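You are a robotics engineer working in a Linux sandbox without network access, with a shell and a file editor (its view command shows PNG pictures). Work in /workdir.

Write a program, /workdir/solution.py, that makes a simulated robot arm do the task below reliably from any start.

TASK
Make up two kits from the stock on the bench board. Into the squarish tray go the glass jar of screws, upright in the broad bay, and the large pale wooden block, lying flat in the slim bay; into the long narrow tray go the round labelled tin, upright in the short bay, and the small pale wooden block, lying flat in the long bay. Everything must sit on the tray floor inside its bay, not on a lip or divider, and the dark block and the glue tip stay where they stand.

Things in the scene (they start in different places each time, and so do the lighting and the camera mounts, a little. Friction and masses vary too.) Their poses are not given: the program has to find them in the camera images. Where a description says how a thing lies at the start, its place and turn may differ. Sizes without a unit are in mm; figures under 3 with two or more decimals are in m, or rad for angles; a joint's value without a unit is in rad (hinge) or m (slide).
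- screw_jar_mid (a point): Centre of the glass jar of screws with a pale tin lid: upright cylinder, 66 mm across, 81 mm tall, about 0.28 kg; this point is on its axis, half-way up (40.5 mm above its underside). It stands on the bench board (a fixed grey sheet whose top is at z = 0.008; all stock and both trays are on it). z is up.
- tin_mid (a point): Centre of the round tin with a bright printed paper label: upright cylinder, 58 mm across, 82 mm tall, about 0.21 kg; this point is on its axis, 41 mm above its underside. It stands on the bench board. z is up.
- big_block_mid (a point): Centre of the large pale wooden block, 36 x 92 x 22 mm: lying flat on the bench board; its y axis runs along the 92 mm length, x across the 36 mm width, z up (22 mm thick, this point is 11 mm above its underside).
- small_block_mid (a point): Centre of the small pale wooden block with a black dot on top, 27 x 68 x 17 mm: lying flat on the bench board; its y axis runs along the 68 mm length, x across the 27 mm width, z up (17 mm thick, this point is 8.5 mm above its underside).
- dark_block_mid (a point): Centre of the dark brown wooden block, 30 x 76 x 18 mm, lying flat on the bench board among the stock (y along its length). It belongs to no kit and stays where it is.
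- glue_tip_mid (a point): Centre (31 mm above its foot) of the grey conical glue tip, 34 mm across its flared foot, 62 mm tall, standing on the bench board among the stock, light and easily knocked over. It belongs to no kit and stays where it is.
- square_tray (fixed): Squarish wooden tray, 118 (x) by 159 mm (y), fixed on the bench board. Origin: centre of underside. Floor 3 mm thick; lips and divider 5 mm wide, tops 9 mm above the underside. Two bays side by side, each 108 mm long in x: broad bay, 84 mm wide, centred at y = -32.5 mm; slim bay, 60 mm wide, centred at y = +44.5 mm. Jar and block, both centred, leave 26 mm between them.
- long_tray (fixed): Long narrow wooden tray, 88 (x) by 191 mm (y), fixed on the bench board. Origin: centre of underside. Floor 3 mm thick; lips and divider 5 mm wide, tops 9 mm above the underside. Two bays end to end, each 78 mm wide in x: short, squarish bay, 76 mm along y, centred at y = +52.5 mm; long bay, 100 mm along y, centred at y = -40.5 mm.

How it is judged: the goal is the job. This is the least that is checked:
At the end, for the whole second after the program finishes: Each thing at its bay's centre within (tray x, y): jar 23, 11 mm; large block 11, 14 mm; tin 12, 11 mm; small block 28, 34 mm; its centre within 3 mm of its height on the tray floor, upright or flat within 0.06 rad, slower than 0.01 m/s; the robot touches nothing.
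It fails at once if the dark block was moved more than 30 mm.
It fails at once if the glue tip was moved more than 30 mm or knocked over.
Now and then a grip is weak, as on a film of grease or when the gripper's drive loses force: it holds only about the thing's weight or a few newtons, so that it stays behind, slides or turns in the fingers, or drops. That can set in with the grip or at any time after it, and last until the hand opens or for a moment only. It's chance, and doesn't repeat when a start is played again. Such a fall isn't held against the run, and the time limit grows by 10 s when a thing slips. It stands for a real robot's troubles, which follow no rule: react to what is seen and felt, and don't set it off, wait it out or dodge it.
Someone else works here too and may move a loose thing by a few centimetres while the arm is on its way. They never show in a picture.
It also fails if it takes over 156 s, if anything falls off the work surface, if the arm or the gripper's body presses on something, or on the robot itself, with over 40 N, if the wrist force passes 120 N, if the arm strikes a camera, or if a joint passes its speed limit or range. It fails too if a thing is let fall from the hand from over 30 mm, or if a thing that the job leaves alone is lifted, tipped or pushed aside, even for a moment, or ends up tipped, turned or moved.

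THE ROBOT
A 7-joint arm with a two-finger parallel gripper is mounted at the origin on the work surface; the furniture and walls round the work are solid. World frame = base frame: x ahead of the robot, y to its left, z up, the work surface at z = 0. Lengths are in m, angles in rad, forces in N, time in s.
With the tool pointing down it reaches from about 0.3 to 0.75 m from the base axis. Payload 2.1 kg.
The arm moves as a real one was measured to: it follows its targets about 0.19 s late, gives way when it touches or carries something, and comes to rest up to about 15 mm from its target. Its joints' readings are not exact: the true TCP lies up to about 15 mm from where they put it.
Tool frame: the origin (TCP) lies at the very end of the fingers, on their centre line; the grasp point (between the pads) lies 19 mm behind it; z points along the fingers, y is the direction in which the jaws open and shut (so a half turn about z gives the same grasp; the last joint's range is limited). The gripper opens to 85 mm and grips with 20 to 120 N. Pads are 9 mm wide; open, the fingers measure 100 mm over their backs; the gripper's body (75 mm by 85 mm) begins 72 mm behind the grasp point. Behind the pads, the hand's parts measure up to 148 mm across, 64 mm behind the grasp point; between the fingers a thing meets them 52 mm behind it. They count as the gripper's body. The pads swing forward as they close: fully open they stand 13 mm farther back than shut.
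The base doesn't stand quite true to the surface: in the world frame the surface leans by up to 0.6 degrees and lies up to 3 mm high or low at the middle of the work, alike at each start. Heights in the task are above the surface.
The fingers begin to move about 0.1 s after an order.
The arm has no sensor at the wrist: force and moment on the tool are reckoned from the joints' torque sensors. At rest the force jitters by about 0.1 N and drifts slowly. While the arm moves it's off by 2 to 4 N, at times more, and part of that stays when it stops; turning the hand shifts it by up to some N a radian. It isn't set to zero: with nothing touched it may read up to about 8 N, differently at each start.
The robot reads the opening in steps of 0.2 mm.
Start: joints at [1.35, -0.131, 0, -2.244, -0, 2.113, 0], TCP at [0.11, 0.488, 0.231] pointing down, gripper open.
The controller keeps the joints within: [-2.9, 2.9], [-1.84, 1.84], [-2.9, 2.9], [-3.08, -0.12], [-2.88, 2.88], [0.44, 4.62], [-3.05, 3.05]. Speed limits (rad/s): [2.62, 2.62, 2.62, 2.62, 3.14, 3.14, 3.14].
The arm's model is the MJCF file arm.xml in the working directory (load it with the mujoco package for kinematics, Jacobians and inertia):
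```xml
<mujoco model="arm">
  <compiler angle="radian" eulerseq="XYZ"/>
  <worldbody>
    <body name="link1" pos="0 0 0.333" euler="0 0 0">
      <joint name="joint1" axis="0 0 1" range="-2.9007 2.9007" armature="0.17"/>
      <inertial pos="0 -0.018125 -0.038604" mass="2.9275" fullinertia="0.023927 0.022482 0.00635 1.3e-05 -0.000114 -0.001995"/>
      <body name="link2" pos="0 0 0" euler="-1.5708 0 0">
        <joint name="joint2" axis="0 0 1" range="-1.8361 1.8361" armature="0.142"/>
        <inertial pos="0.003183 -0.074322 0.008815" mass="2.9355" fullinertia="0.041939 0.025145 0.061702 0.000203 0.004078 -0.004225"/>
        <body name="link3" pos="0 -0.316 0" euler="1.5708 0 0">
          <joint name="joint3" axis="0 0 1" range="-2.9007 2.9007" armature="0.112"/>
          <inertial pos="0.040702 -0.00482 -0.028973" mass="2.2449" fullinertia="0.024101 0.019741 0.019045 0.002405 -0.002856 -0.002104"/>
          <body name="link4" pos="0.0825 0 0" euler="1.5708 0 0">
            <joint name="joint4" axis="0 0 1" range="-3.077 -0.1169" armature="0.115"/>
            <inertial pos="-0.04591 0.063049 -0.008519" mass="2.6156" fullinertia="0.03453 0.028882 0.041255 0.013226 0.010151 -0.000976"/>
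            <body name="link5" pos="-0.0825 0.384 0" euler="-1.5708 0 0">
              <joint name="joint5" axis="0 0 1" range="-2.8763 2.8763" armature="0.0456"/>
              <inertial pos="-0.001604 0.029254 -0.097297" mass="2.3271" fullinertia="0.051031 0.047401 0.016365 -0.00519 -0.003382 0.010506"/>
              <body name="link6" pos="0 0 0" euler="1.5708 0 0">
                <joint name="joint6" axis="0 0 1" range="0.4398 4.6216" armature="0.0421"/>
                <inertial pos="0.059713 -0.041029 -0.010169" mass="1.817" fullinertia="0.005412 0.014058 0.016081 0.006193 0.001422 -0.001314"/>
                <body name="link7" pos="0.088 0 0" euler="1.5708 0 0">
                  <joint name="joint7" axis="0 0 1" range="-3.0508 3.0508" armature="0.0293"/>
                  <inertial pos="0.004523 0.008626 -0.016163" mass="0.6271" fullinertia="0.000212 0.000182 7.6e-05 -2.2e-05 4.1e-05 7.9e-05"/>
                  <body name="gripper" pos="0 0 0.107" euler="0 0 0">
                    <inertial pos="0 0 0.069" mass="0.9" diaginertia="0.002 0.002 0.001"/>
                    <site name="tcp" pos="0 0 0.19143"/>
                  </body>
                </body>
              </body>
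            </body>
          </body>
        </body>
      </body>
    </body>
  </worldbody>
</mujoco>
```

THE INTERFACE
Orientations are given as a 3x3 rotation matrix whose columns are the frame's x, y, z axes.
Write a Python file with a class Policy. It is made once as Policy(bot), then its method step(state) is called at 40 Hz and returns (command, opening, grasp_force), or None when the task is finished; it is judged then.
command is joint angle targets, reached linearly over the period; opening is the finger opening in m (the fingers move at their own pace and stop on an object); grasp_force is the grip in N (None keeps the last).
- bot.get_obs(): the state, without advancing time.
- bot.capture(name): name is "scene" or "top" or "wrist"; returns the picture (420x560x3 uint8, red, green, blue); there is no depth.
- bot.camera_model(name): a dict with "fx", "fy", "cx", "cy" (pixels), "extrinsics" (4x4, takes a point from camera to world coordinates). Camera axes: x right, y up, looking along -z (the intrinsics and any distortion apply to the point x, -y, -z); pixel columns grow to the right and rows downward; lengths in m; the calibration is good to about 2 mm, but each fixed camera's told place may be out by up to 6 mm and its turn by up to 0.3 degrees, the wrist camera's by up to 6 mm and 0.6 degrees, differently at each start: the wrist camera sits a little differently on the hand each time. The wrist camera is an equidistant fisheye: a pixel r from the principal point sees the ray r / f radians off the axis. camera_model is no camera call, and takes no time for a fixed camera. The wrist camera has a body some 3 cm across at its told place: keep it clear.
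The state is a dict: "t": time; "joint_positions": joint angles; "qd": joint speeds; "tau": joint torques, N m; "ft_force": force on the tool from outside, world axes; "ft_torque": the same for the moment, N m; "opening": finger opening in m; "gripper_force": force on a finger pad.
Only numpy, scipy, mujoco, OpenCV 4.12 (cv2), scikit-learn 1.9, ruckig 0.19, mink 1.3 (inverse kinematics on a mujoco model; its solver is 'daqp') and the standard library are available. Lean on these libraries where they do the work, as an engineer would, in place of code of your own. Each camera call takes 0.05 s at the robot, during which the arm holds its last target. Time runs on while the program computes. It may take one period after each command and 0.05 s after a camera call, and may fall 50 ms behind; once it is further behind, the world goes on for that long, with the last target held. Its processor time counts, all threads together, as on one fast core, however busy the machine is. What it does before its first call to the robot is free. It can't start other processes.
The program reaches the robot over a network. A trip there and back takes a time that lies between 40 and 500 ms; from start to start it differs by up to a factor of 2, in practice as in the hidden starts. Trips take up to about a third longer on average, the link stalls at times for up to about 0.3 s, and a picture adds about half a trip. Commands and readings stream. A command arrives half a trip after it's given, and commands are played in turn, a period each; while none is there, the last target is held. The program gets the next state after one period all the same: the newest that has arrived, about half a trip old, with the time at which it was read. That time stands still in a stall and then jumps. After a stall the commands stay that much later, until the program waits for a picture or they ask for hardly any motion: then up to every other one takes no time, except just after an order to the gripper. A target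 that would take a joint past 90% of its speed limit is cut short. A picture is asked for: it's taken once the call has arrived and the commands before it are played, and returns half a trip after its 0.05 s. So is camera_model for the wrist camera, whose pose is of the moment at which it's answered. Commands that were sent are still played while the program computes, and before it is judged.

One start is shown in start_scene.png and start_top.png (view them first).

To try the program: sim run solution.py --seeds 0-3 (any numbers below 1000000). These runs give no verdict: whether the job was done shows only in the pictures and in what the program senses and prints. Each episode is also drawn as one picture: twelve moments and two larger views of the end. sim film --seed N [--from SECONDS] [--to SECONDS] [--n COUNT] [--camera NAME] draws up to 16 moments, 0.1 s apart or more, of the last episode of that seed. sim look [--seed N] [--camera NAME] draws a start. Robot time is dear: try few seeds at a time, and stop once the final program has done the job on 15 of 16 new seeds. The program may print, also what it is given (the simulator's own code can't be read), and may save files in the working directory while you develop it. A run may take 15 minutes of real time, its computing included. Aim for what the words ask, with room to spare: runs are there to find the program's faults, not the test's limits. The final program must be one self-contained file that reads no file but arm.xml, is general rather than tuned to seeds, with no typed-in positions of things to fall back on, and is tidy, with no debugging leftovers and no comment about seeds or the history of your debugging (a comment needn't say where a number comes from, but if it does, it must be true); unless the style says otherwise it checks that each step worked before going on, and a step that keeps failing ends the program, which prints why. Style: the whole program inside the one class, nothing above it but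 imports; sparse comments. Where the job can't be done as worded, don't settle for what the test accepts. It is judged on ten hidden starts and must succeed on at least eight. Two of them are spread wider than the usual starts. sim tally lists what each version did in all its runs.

View /workdir/start_scene.png

View /workdir/start_top.png

```bash
cd /workdir; ls -la; sim --help; sim run --help; sim look --help; sim film --help; nproc; python -V
```

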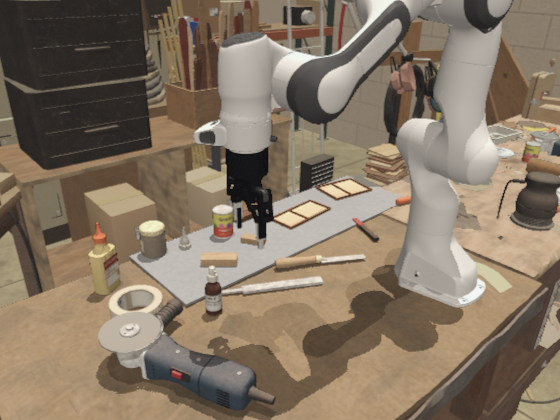

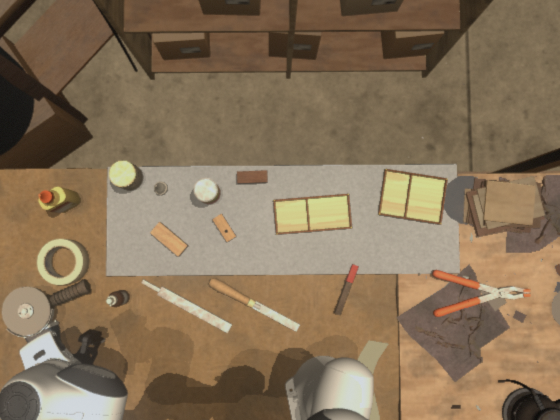

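```text
total 632
drwxr-xr-x  3 agent agent   4096 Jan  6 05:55 .
drwxr-xr-x 23 root  root    4096 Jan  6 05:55 ..
-rw-r--r--  1 agent agent   2519 Jan  1  1970 arm.xml
drwxr-xr-x  2 agent agent   4096 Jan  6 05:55 pics
-rw-r--r--  1 agent agent 326884 Jan  1  1970 start_scene.png
-rw-r--r--  1 agent agent 300903 Jan  1  1970 start_top.png
usage: sim [-h] {run,look,film,tally} ...

positional arguments:
  {run,look,film,tally}

options:
  -h, --help            show this help message and exit
usage: sim run [-h] [--seeds SEEDS] [--film] program

positional arguments:
  program

options:
  -h, --help     show this help message and exit
  --seeds SEEDS
  --film
usage: sim look [-h] [--seed SEED] [--camera CAMERA]

options:
  -h, --help       show this help message and exit
  --seed SEED
  --camera CAMERA
usage: sim film [-h] [--seed SEED] [--from START] [--to STOP] [--n N]
                [--camera CAMERA]

options:
  -h, --help       show this help message and exit
  --seed SEED
  --from START
  --to STOP
  --n N
  --camera CAMERA
4
Python 3.13.15
```

```bash
cd /workdir; for s in 0 1 2 3 4 5; do sim look --seed $s --camera top; done; sim look --seed 0 --camera wrist; sim look --seed 0 --camera scene; ls pics; sim tally
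```

```text
picture: /workdir/pics/look_1.png
picture: /workdir/pics/look_2.png
picture: /workdir/pics/look_3.png
picture: /workdir/pics/look_4.png
picture: /workdir/pics/look_5.png
picture: /workdir/pics/look_6.png
picture: /workdir/pics/look_7.png
picture: /workdir/pics/look_8.png
look_1.png
look_2.png
look_3.png
look_4.png
look_5.png
look_6.png
look_7.png
look_8.png
no runs yet
```

```bash
cd /workdir; python -c "
import cv2,numpy as np
ims=[cv2.imread(f'pics/look_{i}.png') for i in range(1,9)]
print([i.shape for i in ims])
cv2.imwrite('m.png',np.vstack([np.hstack(ims[0:3]),np.hstack(ims[3:6])]))
cv2.imwrite('m2.png',np.hstack(ims[6:8]))"
```

View /workdir/m.png

View /workdir/m2.png

```text
[(420, 560, 3), (420, 560, 3), (420, 560, 3), (420, 560, 3), (420, 560, 3), (420, 560, 3), (420, 560, 3), (420, 560, 3)]
```

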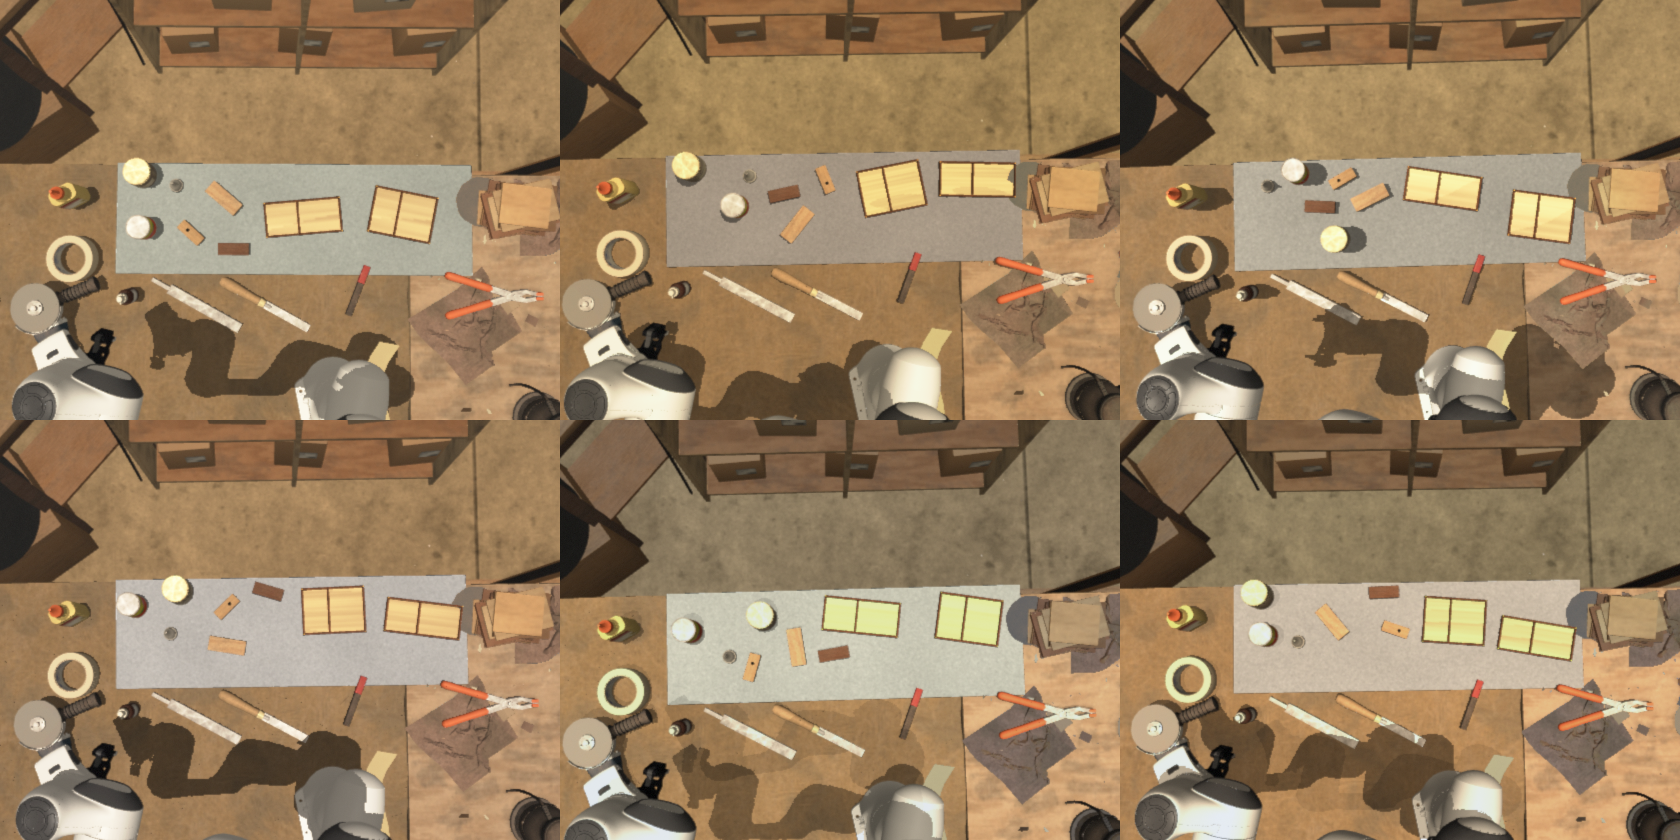

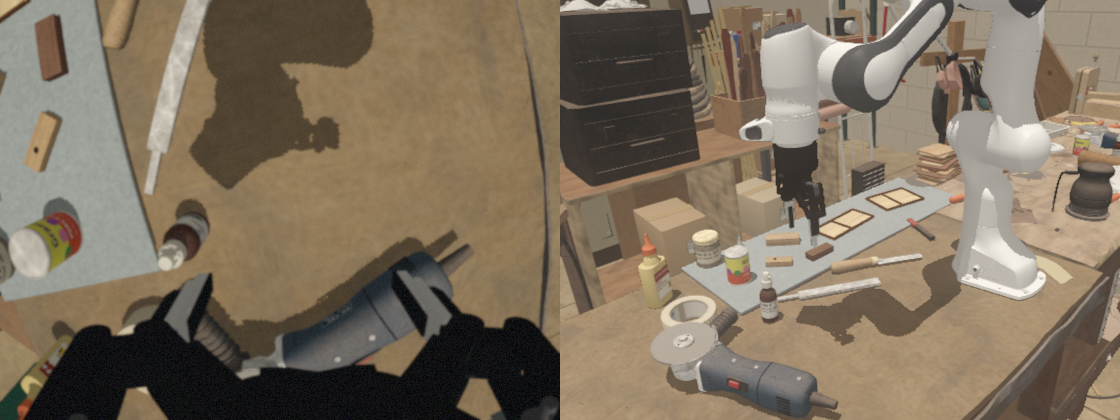

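```bash
cd /workdir; mkdir -p dev; cat > probe.py <<'E'
import numpy as np, mujoco, cv2, pickle
from scipy.spatial.transform import Rotation as Rot
class Policy:
    def __init__(s,bot):
        s.bot=bot; s.m=mujoco.MjModel.from_xml_path('arm.xml'); s.d=mujoco.MjData(s.m); s.g=s.run(); s.log=[]; s.pics=[]; s.op=0.085; s.q=None
    def fk(s,q):
        s.d.qpos[:]=q; mujoco.mj_kinematics(s.m,s.d); mujoco.mj_comPos(s.m,s.d)
        return s.d.site_xpos[0].copy(), s.d.site_xmat[0].reshape(3,3).copy()
    def ik(s,p,R,q):
        q=q.copy()
        for i in range(10):
            a,B=s.fk(q); J=np.zeros((6,7)); mujoco.mj_jacSite(s.m,s.d,J[:3],J[3:],0)
            e=np.r_[p-a,Rot.from_matrix(R@B.T).as_rotvec()]; J[:,2]=0
            q+=np.linalg.pinv(J)@e
        return q
    def step(s,st):
        s.st=st
        if s.q is None: s.q=np.array(st['joint_positions'])
        try: next(s.g)
        except StopIteration:
            pickle.dump((s.log,s.pics),open('dev/probe_%d.pkl'%int(abs(s.log[0][0]['ft_force'][0])*1e4),'wb')); return None
        s.log.append((st,s.q.copy(),s.op)); return s.q,s.op,40
    def move(s,p,yaw,T):
        p0,R0=s.fk(s.q); y0=np.arctan2(R0[1,0],R0[0,0]); n=int(T*40)
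        for i in range(1,n+1):
            u=i/n; u=u**3*(10-15*u+6*u*u); y=y0+(yaw-y0)*u
            s.q=s.ik(p0+(np.array(p)-p0)*u,np.array([[np.cos(y),np.sin(y),0],[np.sin(y),-np.cos(y),0],[0,0,-1]]),s.q); yield
        for i in range(40): yield
    def snap(s,n):
        t=s.bot.get_obs()['t']; im=s.bot.capture(n); t1=s.bot.get_obs()['t']; c=s.bot.camera_model(n); o=s.bot.get_obs()
        s.pics.append((n,im,c,o,s.q.copy()))
        p,R=s.fk(o['joint_positions']); E=np.array(c['extrinsics'])
        print(n,t,t1,o['t'],'tcp',p.round(4),'err',(p-s.fk(s.q)[0]).round(4),'F',np.round(o['ft_force'],1),o['opening'])
        if n=='wrist': print((R.T@(E[:3,3]-p)).round(4),(R.T@E[:3,:3]).round(4).tolist())
        if len(s.pics)<4: print(c)
    def run(s):
        yield
        for n in ('top','scene','wrist'): s.snap(n)
        for p,y in [((.42,.38,.2),0),((.42,.38,.13),0),((.45,.3,.13),1.2),((.45,.3,.13),-1.2),((.46,.05,.15),0),((.46,.05,.08),1.5),((.48,-.15,.1),0)]:
            yield from s.move(p,y,2.2); s.snap('wrist')
        s.snap('top'); s.snap('scene')
        for o in (.06,.04,0.):
            s.op=o
            for i in range(40): yield
            s.snap('wrist')
E
time sim run probe.py --seeds 0; ls dev pics
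```

```text
seed 0: ran (33.83 s)
  peaks (forces smoothed over 0.04 s; joint_speed as a share of its limit): {'wrist_N': 1.03, 'joint_speed': 0.63}
  printed:
    top 0.0 0.2417 0.2417 tcp [0.1099 0.488  0.2319] err [0. 0. 0.] F [ 1.4  1.2 -2. ] 0.08505
    {'fx': 566.8888765270021, 'fy': 566.8888765270021, 'cx': 273.2879936063637, 'cy': 213.31452521116123, 'extrinsics': array([[ 0.00268064,  0.99825427, -0.05900198,  0.34388629],
           [-0.99999437,  0.00279507,  0.00185707,  0.15206208],
           [ 0.00201874,  0.05899667,  0.99825614,  1.41937918],
           [ 0.        ,  0.        ,  0.        ,  1.        ]])}
    scene 0.2417 0.55 0.55 tcp [0.1101 0.4879 0.2319] err [ 0.0003 -0.      0.    ] F [ 1.3  0.9 -2.1] 0.08505
    {'fx': 482.48569761686656, 'fy': 482.48569761686656, 'cx': 276.9621051173023, 'cy': 214.2462156353566, 'extrinsics': array([[-0.70019837,  0.28736966, -0.65356018, -0.51552383],
           [-0.71338785, -0.31788017,  0.6245238 ,  0.98176397],
           [-0.02828462,  0.90353244,  0.4275852 ,  0.65264447],
           [ 0.        ,  0.        ,  0.        ,  1.        ]])}
    wrist 0.55 0.8417 1.05 tcp [0.1101 0.4879 0.2319] err [ 0.0002 -0.      0.    ] F [ 1.3  1.  -2.1] 0.08505
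    [-0.068   0.0049 -0.1713] [[0.0011, -0.9696, -0.2448], [-1.0, -0.0012, 0.0002], [-0.0004, 0.2448, -0.9696]]
    {'fx': 366.8018421039448, 'fy': 366.8018421039448, 'cx': 286.9475417702393, 'cy': 213.21140329689837, 'extrinsics': array([[-9.75240489e-01, -2.14495084e-01, -5.38316671e-02,
             9.99029857e-02],
           [ 2.21146179e-01, -9.45245277e-01, -2.40011944e-01,
             4.20324676e-01],
           [ 5.97252860e-04, -2.45974033e-01,  9.69276234e-01,
             4.03174607e-01],
           [ 0.00000000e+00,  0.00000000e+00,  0.00000000e+00,
             1.00000000e+00]])}
    wrist 4.2417 4.5583 4.725 tcp [0.4165 0.3734 0.1994] err [-0.0035 -0.0066 -0.0006] F [ 3.  -1.8 -2.7] 0.08505
    [-0.068   0.0049 -0.1713] [[0.0011, -0.9696, -0.2448], [-1.0, -0.0012, 0.0001], [-0.0004, 0.2448, -0.9696]]
    wrist 7.9083 8.2417 8.4083 tcp [0.42   0.3763 0.1329] err [-0.     -0.0037  0.0029] F [ 3.5 -0.9 -2.5] 0.08505
    [-0.068   0.0049 -0.1713] [[0.0011, -0.9696, -0.2448], [-1.0, -0.0012, 0.0001], [-0.0004, 0.2448, -0.9696]]
    wrist 11.5917 11.9333 12.1417 tcp [0.4527 0.3015 0.127 ] err [ 0.0027  0.0015 -0.003 ] F [ 1.3  2.2 -2.1] 0.08505
    [-0.068   0.0049 -0.1713] [[0.0011, -0.9696, -0.2448], [-1.0, -0.0012, 0.0002], [-0.0004, 0.2448, -0.9696]]
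    wrist 15.35 15.6583 15.8417 tcp [0.4527 0.2998 0.1263] err [ 0.0027 -0.0002 -0.0037] F [ 1.4 -5.7 -2.6] 0.08505
    [-0.068   0.0049 -0.1713] [[0.001, -0.9696, -0.2448], [-1.0, -0.0011, 0.0002], [-0.0004, 0.2448, -0.9696]]
    wrist 19.0667 19.3667 19.5417 tcp [0.4636 0.0512 0.1473] err [ 0.0036  0.0012 -0.0027] F [ 4.6 -2.3 -2.6] 0.08505
    [-0.068   0.0049 -0.1713] [[0.0011, -0.9696, -0.2448], [-1.0, -0.0012, 0.0002], [-0.0004, 0.2448, -0.9696]]
    wrist 22.7417 23.0583 23.2667 tcp [0.4586 0.0504 0.0831] err [-0.0014  0.0004  0.0031] F [ 0.7  2.7 -2.3] 0.08505
    [-0.068   0.0049 -0.1713] [[0.0011, -0.9696, -0.2448], [-1.0, -0.0012, 0.0002], [-0.0005, 0.2448, -0.9696]]
    wrist 26.4417 26.75 27.125 tcp [ 0.4779 -0.1495  0.1003] err [-0.0021  0.0005  0.0003] F [ 3.6 -1.9 -1. ] 0.08505
    [-0.068   0.0049 -0.1713] [[0.001, -0.9696, -0.2448], [-1.0, -0.0011, 0.0002], [-0.0004, 0.2448, -0.9696]]
    top 27.125 27.4 27.4 tcp [ 0.4779 -0.1495  0.1002] err [-0.0021  0.0005  0.0002] F [ 3.7 -1.9 -0.9] 0.08505
    scene 27.4 27.725 27.725 tcp [ 0.4779 -0.1495  0.1003] err [-0.0021  0.0005  0.0003] F [ 3.7 -1.8 -0.9] 0.08505
    wrist 28.7167 29.125 29.3417 tcp [ 0.4779 -0.1495  0.1003] err [-0.0021  0.0005  0.0003] F [ 3.7 -1.8 -0.8] 0.059913
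    [-0.068   0.0049 -0.1713] [[0.0011, -0.9696, -0.2448], [-1.0, -0.0012, 0.0002], [-0.0004, 0.2448, -0.9696]]
    wrist 30.3417 30.6833 30.8583 tcp [ 0.4779 -0.1494  0.1003] err [-0.0021  0.0006  0.0003] F [ 3.8 -1.8 -0.9] 0.040068
    [-0.068   0.0049 -0.1713] [[0.0011, -0.9696, -0.2448], [-1.0, -0.0012, 0.0002], [-0.0004, 0.2448, -0.9696]]
    wrist 31.8167 32.2417 32.4583 tcp [ 0.4779 -0.1495  0.1003] err [-0.0021  0.0005  0.0003] F [ 3.8 -1.7 -0.8] 0.0
    [-0.068   0.0049 -0.1713] [[0.0011, -0.9696, -0.2448], [-1.0, -0.0011, 0.0002], [-0.0004, 0.2448, -0.9696]]
seed 0 drawn, picture: /workdir/pics/film_1_0.png
1 run
dev:
probe_14221.pkl

pics:
film_1_0.png
look_1.png
look_2.png
look_3.png
look_4.png
look_5.png
look_6.png
look_7.png
look_8.png

real	1m39.293s
user	0m0.081s
sys	0m0.013s
```

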